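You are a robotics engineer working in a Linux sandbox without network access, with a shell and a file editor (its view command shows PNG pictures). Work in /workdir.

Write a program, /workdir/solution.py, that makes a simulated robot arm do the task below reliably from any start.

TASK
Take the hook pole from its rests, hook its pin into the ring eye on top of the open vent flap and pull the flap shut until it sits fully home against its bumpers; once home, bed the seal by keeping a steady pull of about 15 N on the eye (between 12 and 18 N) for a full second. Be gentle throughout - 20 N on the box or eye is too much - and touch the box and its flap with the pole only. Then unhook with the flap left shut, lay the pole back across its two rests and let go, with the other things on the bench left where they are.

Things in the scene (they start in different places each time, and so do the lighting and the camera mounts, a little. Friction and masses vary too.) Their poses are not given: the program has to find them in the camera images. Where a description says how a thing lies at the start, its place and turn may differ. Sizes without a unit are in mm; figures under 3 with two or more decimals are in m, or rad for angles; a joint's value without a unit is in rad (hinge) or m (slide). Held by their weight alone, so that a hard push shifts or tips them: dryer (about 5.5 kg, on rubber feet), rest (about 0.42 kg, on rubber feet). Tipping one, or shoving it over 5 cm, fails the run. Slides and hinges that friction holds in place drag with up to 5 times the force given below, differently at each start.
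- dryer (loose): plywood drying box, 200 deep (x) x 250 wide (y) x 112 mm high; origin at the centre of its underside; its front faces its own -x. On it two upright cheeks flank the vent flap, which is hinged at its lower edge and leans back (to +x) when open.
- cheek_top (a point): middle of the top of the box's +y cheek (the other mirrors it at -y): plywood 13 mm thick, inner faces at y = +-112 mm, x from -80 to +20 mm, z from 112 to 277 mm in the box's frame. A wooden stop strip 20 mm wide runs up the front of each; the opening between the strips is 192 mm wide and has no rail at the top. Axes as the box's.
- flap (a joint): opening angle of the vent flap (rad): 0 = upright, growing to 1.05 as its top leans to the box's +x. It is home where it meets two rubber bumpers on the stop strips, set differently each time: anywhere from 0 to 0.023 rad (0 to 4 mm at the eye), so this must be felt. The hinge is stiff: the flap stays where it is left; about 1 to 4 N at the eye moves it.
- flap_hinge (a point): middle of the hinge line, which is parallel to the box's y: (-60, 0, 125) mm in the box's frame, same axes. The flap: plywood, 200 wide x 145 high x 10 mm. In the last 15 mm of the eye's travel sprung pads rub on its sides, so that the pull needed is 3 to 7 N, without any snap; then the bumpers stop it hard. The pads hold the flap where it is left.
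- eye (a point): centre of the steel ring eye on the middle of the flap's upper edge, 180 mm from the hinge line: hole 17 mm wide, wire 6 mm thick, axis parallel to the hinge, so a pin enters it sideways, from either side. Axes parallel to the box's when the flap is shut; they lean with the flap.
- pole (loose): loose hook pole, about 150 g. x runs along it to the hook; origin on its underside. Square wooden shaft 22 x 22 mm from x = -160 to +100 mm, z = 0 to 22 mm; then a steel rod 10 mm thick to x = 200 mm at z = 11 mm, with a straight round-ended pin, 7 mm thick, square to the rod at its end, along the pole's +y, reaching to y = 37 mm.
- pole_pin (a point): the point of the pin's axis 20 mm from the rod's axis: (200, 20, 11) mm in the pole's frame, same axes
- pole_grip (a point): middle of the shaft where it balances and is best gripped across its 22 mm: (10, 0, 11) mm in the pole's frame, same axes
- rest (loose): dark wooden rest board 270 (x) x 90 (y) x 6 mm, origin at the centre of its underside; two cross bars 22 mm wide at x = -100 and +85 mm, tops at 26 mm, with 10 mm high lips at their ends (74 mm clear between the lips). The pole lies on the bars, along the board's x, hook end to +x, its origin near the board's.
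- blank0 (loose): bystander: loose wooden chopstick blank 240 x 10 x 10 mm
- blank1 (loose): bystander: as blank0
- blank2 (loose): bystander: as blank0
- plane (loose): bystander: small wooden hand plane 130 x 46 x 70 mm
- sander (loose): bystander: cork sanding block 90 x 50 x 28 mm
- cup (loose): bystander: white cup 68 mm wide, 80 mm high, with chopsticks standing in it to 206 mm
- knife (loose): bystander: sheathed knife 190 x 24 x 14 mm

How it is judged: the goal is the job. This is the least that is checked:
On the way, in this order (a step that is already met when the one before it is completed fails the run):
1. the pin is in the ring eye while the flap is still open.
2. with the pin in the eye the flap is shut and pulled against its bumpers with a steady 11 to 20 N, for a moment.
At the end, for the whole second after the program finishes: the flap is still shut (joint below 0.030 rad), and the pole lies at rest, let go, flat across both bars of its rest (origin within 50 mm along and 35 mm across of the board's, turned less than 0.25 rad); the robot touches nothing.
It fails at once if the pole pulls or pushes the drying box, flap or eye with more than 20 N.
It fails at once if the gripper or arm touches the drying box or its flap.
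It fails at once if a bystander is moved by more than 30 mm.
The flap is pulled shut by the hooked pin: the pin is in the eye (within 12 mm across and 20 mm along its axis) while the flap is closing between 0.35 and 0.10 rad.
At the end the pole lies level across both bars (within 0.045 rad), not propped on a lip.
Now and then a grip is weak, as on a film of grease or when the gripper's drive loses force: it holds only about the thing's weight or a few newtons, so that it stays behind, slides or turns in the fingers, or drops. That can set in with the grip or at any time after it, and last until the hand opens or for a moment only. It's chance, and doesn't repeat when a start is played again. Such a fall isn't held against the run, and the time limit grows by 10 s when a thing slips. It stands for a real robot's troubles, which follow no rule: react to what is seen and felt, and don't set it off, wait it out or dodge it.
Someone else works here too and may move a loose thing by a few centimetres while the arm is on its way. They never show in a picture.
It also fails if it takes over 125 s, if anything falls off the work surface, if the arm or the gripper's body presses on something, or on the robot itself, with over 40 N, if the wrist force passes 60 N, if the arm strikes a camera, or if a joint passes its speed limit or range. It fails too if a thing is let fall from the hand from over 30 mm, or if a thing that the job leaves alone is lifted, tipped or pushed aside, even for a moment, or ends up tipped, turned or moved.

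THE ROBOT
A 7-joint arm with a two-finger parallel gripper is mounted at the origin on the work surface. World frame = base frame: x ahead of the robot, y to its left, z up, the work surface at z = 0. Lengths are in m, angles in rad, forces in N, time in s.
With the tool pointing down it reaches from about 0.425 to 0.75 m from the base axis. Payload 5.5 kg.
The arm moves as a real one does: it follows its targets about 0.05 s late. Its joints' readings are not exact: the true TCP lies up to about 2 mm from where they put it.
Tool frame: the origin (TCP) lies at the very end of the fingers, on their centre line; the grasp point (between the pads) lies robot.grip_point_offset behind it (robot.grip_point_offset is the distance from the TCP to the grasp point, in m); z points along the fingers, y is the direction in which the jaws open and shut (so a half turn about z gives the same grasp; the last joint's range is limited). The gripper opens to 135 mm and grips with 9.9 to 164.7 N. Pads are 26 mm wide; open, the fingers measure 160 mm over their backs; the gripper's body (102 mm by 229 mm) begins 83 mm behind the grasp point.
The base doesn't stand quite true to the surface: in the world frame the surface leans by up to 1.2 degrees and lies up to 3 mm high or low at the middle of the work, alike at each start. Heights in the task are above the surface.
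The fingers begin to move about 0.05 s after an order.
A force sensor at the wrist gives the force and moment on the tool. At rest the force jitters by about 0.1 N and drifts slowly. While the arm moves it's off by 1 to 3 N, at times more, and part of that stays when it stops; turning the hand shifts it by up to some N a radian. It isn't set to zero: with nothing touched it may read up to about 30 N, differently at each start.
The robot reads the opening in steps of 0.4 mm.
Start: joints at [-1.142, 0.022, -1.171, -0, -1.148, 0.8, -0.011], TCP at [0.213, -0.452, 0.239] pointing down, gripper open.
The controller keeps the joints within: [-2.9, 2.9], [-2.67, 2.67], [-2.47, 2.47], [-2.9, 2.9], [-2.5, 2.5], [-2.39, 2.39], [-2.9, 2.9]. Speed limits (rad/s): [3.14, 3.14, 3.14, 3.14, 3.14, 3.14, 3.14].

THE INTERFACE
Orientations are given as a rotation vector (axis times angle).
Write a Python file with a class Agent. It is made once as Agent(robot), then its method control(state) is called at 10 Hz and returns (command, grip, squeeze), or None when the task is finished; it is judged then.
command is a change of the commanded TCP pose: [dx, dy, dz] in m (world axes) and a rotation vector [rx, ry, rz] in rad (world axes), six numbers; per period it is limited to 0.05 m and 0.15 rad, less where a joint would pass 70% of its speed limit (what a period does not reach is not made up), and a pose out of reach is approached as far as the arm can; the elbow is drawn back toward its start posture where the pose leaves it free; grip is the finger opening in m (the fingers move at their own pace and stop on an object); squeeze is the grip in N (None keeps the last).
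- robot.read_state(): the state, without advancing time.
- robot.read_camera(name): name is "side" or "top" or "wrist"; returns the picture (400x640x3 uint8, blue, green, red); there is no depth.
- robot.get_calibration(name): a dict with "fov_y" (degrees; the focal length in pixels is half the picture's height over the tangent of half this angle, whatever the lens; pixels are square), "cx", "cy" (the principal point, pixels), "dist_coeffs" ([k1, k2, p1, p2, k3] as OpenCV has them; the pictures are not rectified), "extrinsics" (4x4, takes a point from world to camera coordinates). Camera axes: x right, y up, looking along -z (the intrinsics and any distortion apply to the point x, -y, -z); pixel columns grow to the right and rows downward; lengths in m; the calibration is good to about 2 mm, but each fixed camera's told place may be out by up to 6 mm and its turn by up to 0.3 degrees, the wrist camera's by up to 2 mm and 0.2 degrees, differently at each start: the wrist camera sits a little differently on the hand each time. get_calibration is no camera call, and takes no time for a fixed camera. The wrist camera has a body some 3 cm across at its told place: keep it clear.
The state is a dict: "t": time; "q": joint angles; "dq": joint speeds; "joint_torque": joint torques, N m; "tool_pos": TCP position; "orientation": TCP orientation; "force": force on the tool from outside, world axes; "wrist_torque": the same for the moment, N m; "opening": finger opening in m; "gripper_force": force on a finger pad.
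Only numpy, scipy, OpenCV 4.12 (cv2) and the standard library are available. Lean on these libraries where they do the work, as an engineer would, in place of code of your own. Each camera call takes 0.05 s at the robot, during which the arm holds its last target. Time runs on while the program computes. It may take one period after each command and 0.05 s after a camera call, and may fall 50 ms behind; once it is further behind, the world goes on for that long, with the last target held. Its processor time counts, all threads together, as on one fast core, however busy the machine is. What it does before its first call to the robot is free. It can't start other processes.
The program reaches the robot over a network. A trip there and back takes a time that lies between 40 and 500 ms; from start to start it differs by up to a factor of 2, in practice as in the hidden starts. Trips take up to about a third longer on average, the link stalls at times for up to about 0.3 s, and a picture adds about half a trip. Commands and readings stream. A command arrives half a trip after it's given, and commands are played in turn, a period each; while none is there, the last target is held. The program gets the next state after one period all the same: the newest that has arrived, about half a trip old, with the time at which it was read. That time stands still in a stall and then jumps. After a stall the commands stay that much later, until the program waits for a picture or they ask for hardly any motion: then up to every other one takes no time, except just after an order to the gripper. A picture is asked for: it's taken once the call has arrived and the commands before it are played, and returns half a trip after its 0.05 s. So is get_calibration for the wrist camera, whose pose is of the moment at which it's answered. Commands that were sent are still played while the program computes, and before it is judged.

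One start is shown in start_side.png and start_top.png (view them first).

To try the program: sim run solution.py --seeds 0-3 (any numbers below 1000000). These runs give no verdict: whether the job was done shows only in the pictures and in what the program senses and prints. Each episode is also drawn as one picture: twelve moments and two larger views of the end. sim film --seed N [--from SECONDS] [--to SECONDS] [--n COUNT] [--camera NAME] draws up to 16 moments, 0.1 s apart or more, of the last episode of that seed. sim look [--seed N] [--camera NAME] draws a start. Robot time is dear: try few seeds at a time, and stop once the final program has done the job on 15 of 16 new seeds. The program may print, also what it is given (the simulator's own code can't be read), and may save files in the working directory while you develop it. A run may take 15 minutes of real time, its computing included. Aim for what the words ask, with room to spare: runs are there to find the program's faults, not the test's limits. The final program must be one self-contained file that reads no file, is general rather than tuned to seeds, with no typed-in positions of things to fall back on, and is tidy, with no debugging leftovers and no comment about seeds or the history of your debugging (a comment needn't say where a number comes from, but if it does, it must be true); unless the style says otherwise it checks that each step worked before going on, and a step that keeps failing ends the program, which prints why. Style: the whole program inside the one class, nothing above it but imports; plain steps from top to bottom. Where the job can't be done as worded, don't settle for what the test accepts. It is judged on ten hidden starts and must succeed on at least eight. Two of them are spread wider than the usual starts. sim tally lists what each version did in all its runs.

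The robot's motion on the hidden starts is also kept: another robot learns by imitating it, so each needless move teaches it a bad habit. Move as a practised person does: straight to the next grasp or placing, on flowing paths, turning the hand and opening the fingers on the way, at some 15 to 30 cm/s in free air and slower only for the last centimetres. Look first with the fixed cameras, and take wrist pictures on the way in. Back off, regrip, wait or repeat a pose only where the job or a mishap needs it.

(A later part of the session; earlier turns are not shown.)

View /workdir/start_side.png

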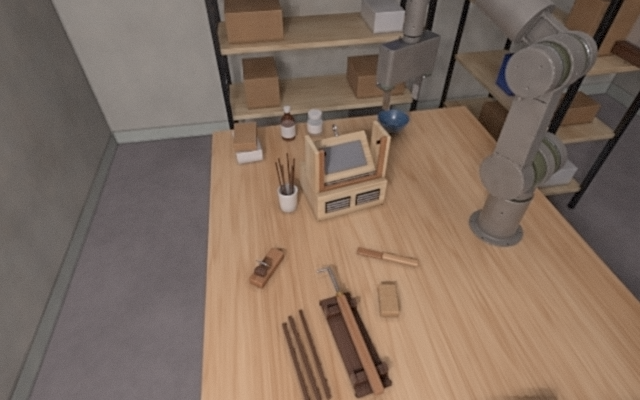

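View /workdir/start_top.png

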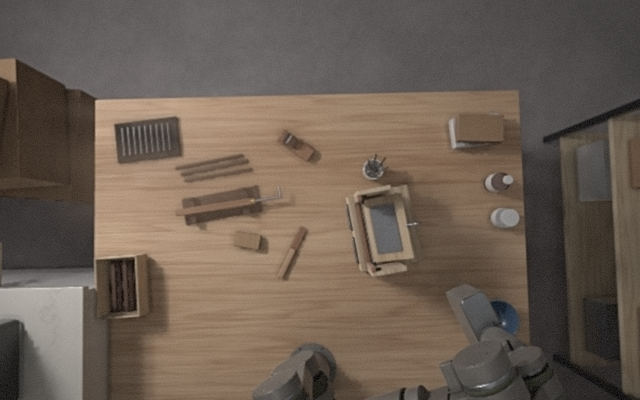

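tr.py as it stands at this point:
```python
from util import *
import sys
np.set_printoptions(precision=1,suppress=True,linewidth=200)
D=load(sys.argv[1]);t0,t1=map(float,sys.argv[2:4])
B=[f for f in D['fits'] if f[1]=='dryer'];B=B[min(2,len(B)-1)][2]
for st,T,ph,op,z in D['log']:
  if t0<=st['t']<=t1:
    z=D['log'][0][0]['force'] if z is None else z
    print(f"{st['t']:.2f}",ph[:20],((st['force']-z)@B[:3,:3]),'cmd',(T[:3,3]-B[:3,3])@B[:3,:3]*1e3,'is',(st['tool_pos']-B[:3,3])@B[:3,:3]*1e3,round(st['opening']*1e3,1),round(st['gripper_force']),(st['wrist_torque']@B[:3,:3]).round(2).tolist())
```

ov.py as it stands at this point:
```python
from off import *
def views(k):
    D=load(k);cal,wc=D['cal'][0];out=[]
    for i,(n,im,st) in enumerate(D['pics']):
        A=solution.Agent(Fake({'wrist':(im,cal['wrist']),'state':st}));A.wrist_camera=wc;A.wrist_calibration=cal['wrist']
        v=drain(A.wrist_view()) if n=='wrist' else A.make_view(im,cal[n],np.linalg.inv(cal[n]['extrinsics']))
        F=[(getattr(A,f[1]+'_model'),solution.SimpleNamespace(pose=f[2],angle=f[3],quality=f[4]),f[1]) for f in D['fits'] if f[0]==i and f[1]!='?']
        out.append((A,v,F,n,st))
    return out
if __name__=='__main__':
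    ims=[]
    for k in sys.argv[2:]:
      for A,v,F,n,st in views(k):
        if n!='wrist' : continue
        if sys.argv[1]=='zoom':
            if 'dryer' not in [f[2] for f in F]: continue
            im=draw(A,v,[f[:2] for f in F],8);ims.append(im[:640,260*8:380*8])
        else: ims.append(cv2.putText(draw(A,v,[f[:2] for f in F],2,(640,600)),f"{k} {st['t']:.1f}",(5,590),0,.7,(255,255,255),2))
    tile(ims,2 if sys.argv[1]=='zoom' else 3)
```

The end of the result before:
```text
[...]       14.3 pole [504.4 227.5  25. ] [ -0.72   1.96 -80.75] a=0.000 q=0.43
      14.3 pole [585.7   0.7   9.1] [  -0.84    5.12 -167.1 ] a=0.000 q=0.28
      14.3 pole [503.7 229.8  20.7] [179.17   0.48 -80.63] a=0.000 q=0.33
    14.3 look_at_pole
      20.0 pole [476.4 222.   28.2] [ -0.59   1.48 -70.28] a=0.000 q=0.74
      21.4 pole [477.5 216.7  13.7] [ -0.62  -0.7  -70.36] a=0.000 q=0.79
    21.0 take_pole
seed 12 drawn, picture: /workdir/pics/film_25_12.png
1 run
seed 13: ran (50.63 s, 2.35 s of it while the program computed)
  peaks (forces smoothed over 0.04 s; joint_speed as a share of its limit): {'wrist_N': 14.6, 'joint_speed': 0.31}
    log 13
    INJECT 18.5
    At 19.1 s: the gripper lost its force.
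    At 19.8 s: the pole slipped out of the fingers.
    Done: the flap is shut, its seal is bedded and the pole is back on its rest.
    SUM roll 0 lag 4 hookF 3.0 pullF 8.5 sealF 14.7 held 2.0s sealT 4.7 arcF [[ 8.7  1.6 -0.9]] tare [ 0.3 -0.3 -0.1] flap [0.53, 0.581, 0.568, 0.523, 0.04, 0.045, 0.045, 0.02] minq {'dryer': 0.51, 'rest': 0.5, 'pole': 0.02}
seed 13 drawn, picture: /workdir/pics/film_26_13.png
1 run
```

```bash
cd /workdir; sim film --seed 13 --from 18.6 --to 36 --n 16 --camera side; python3 tr.py 12 21 23 | cut -c1-110; python3 - <<'E'
from ov import *
ims=[]
for k,I in ((12,(3,4,5,6)),(13,(7,8,9,10,11))):
  V=views(k)
  for i in I:
    A,v,F,n,st=V[i]
    if not F: F=[f for f in V[i+1][2]]
    F=[max([f for f in F if f[2]=='pole'],key=lambda f:f[1].quality)] if k==13 or i<5 else F
    ims.append(cv2.putText(draw(A,v,[f[:2] for f in F],2 if n=='wrist' else 3,(640,600)),f"{k} {st['t']:.1f}",(5,590),0,.7,(255,255,255),2))
tile(ims,3)
E
```

View /workdir/z.png

View /workdir/pics/film_26_13.png

```text
picture: /workdir/pics/part_1_13.png
21.57 take_pole [ 0.1 -0.1  0.1] cmd [-299.6  -38.9   60.6] is [-301.2  -39.8   72.5] 58.1 0 [-0.54, 0.33, 0.2
21.67 take_pole [ 0.  -0.   0.2] cmd [-297.5  -38.    47.6] is [-301.2  -39.8   72.5] 58.1 0 [-0.54, 0.34, 0.1
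21.77 take_pole [ 0.  -0.2  0.3] cmd [-296.2  -37.5   36.1] is [-301.2  -39.8   72.5] 58.1 0 [-0.54, 0.33, 0.2
21.85 take_pole [-0.1 -0.1  1.7] cmd [-295.9  -37.3   27.4] is [-301.9  -39.3   71.9] 58.1 0 [-0.5, 0.26, 0.21
21.98 take_pole [-1.4 -0.8  2. ] cmd [-295.8  -37.2   19.6] is [-300.3  -39.3   60.1] 58.1 0 [-0.54, 0.3, 0.2]
22.07 take_pole [-0.   0.5 -0.4] cmd [-295.7  -37.1   13.2] is [-297.1  -38.    46.5] 58.1 0 [-0.55, 0.36, 0.2
22.17 take_pole [-0.  -0.3 -0.6] cmd [-295.6  -37.     9.7] is [-295.5  -37.4   36.6] 58.1 0 [-0.57, 0.4, 0.2]
```

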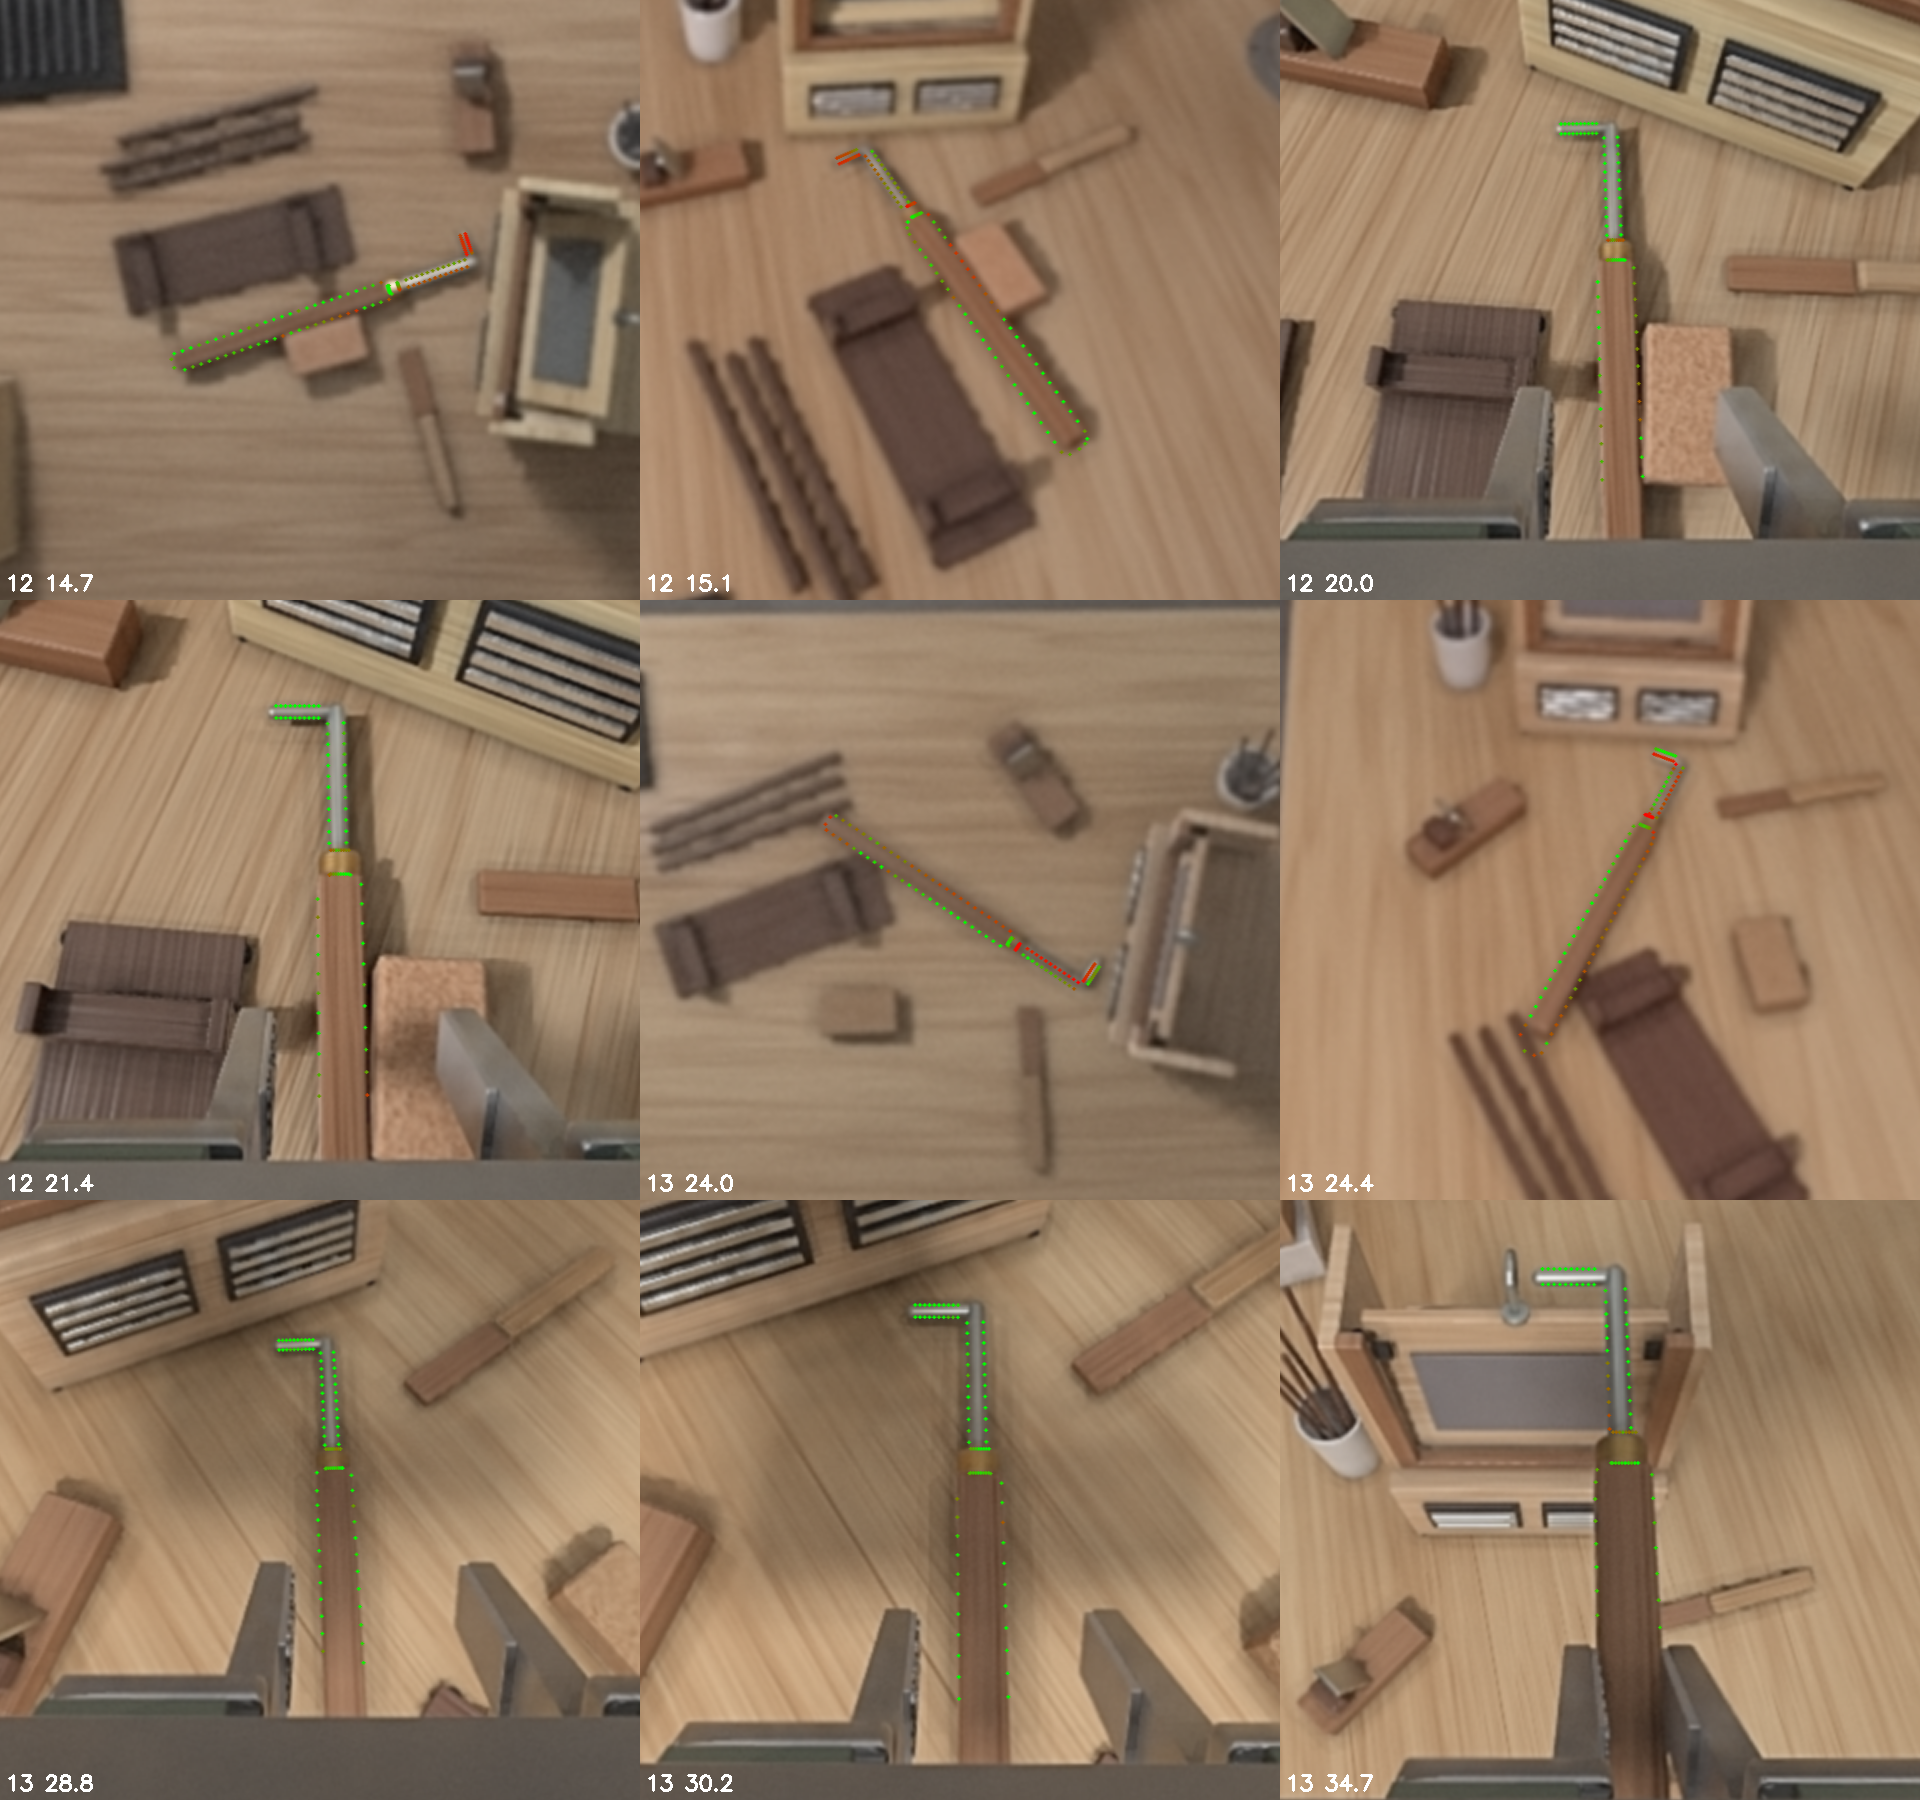

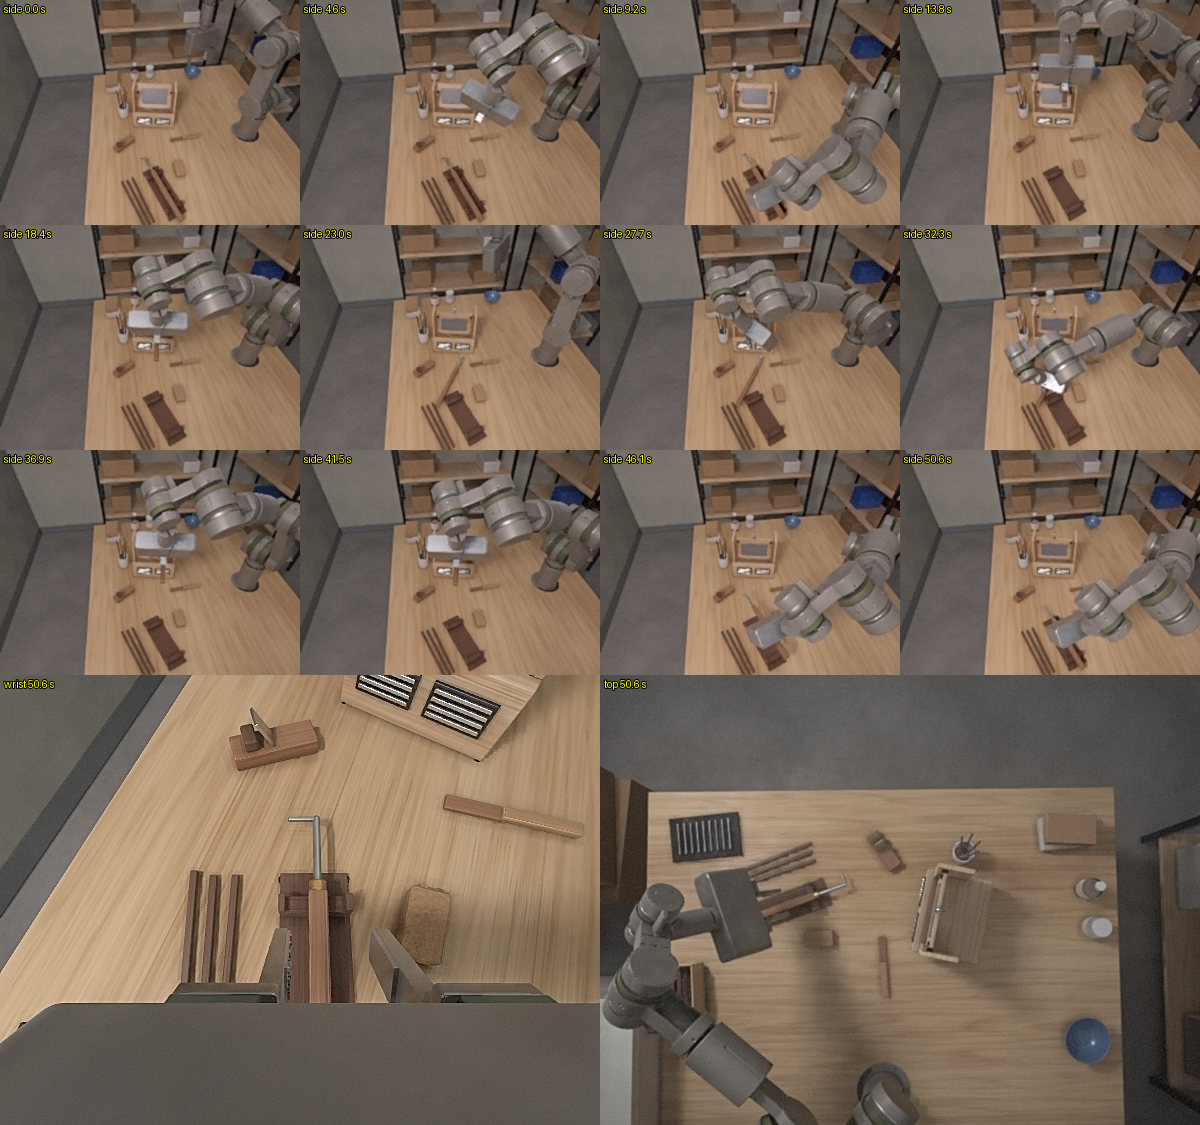

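```bash
cd /workdir; . ./inj.sh; sed -i 's/0.035,out/0.0232,out/' inj.txt; cat >> inj.txt <<'E'
    def look_at_pole(s):
        if s.state['t']>12: s.TRIES=0; raise StopIteration
        return super().look_at_pole()
    def find_pole(s):
        try: yield from super().find_pole()
        finally: s.steps=iter(())
E
sed -i 's/3") > inj2/6") > inj2/' inj.sh; . ./inj.sh; inj pull_shut 12 14 0; inj bed_seal 10 15 0; python3 - <<'E'
from ov import *
ims=[]
for k in (14,15):
  P=load(k)['pics']
  for n,im,st in P[-2:]: ims.append(cv2.resize(im[70:330,170:490],None,fx=3,fy=3,interpolation=cv2.INTER_CUBIC))
tile(ims,2)
E
```

View /workdir/z.png

```text
seed 14: stopped at 21.46 s: the program stopped with an error, or used up its computing time (21.46 s, 1.42 s of it while the program computed)
  peaks (forces smoothed over 0.04 s; joint_speed as a share of its limit): {'wrist_N': 12.12, 'joint_speed': 0.72}
    Traceback (most recent call last):
      File "/workdir/dev_pull_shut12.py", line 87, in work
        yield from self.look_at_pole()
                   ~~~~~~~~~~~~~~~~~^^
      File "/workdir/dev_pull_shut12.py", line 824, in look_at_pole
        if s.state['t']>12: s.TRIES=0; raise StopIteration
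                                       ^^^^^^^^^^^^^^^^^^^
    StopIteration
    
    The above exception was the direct cause of the following exception:
    
    Traceback (most recent call last):
      File "/workdir/dev_pull_shut12.py", line 816, in control
        out=super().control(state)
      File "/workdir/dev_pull_shut12.py", line 787, in control
        out=super().control(state)
      File "/workdir/dev_pull_shut12.py", line 62, in control
        command = next(self.steps, None)
      File "/workdir/dev_pull_shut12.py", line 70, in job
        yield from self.work()
    RuntimeError: generator raised StopIteration
    log 14
    INJECT 15.5
    At 15.9 s: the gripper lost its force.
    At 16.8 s: the pole slipped out of the fingers.
seed 14 drawn, picture: /workdir/pics/film_27_14.png
1 run
seed 15: stopped at 25.23 s: the program stopped with an error, or used up its computing time (25.23 s, 1.44 s of it while the program computed)
  peaks (forces smoothed over 0.04 s; joint_speed as a share of its limit): {'wrist_N': 12.64, 'joint_speed': 0.35}
    Traceback (most recent call last):
      File "/workdir/dev_bed_seal10.py", line 87, in work
        yield from self.look_at_pole()
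                   ~~~~~~~~~~~~~~~~~^^
      File "/workdir/dev_bed_seal10.py", line 824, in look_at_pole
        if s.state['t']>12: s.TRIES=0; raise StopIteration
                                       ^^^^^^^^^^^^^^^^^^^
    StopIteration
    
    The above exception was the direct cause of the following exception:
    
    Traceback (most recent call last):
      File "/workdir/dev_bed_seal10.py", line 816, in control
        out=super().control(state)
      File "/workdir/dev_bed_seal10.py", line 787, in control
        out=super().control(state)
      File "/workdir/dev_bed_seal10.py", line 62, in control
        command = next(self.steps, None)
      File "/workdir/dev_bed_seal10.py", line 70, in job
        yield from self.work()
    RuntimeError: generator raised StopIteration
    log 15
    INJECT 19.3
    At 19.8 s: the gripper lost its force.
    At 20.6 s: the pole slipped out of the fingers.
seed 15 drawn, picture: /workdir/pics/film_28_15.png
1 run
```

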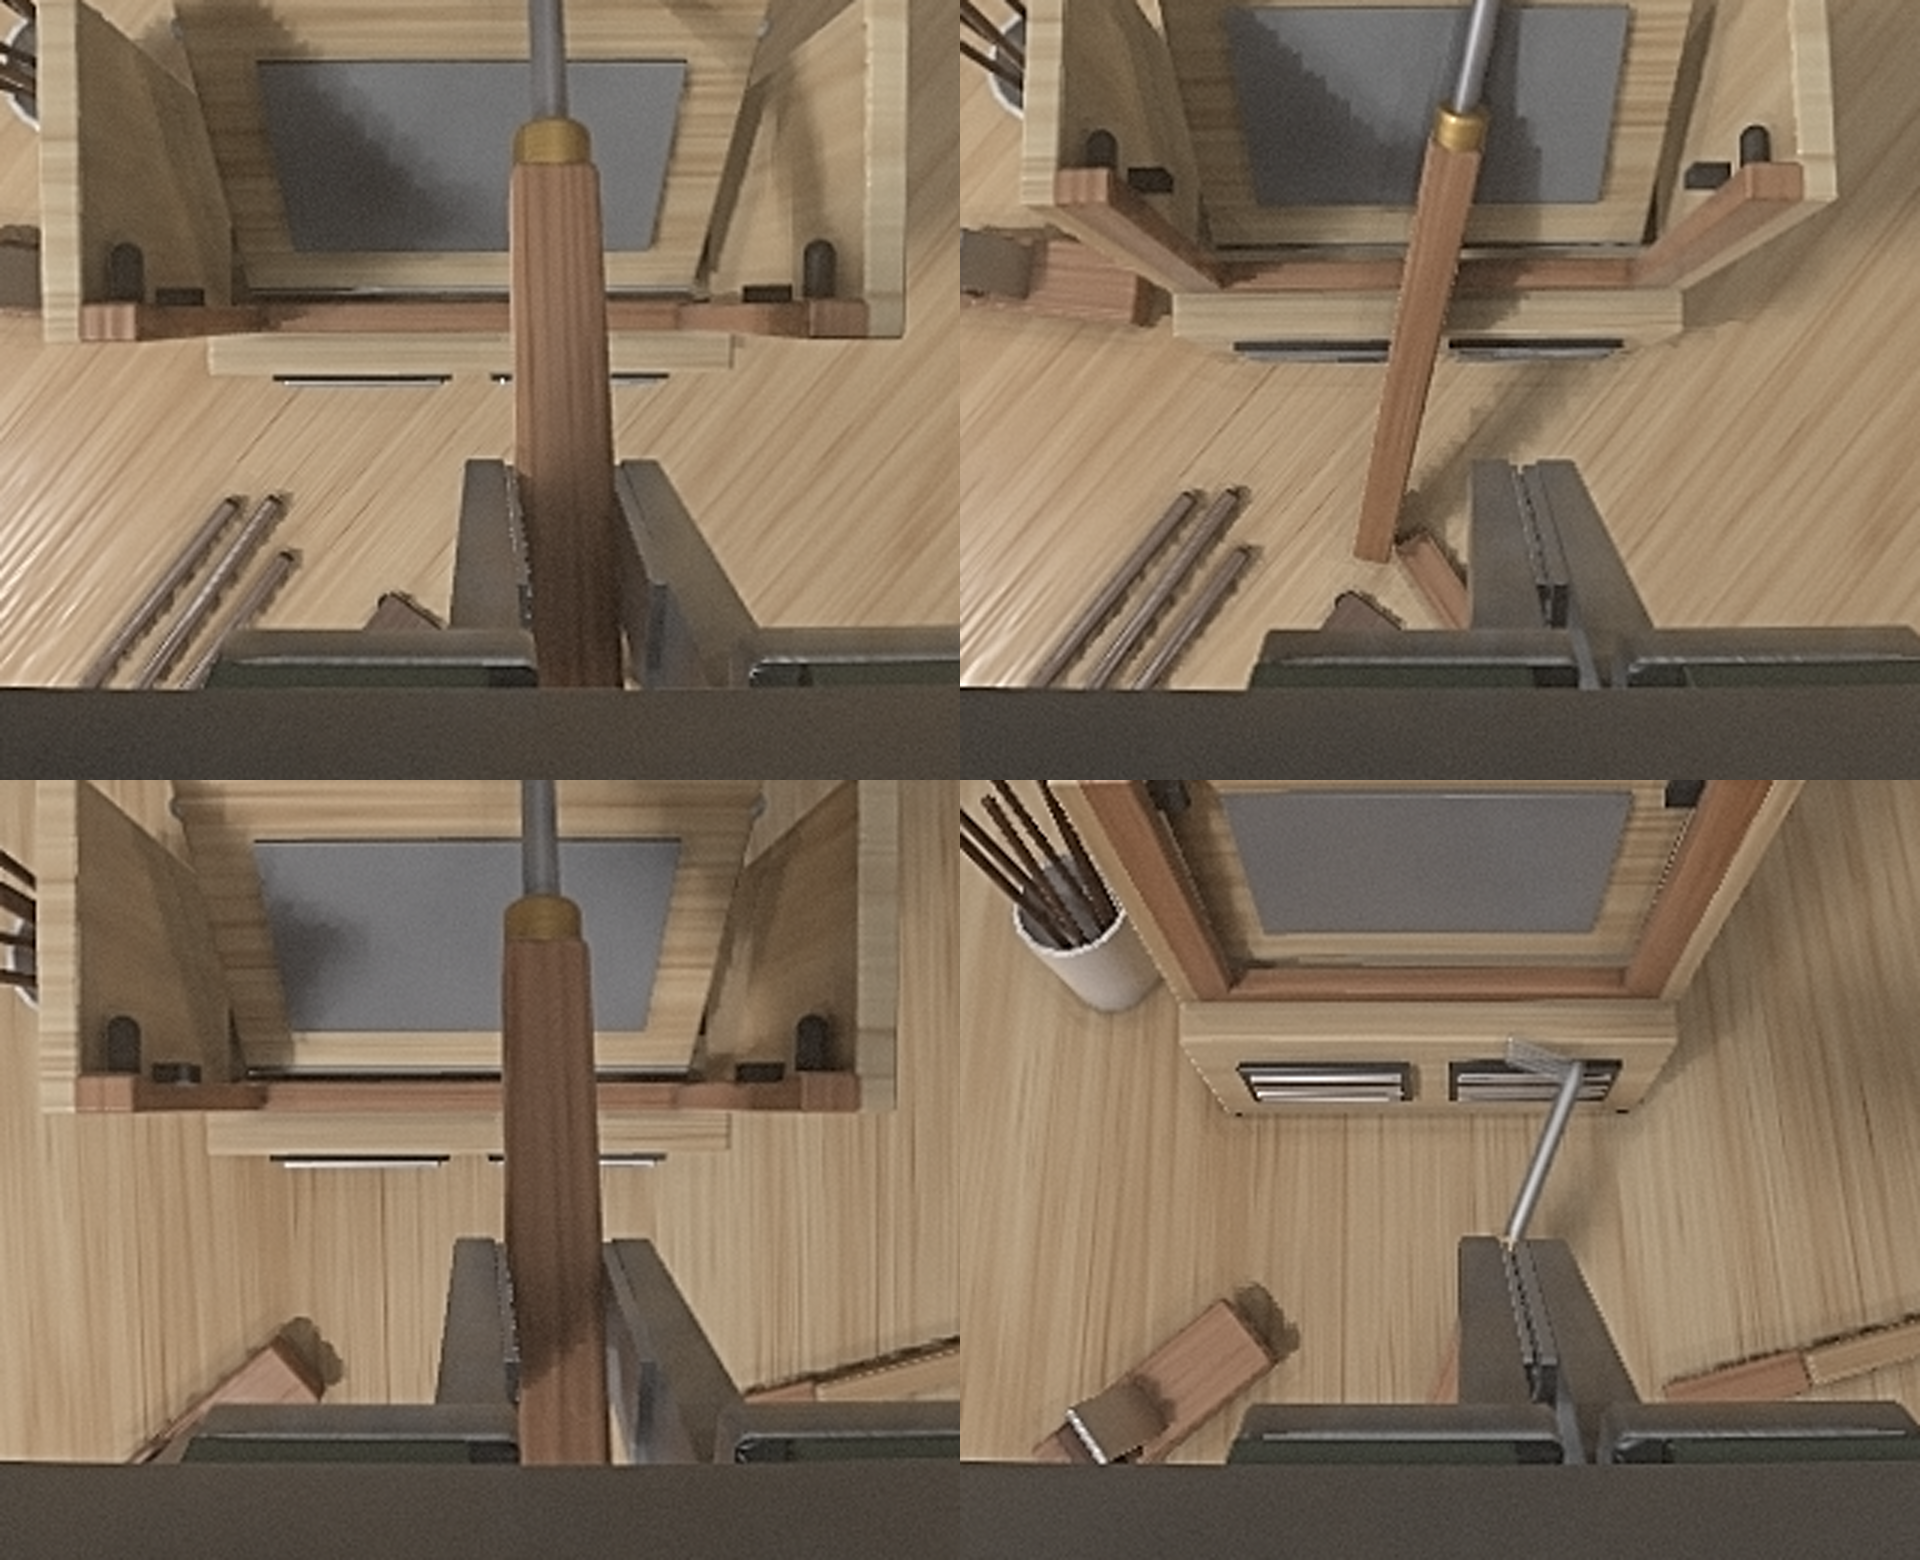

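View /workdir/pics/film_27_14.png

View /workdir/pics/film_28_15.png

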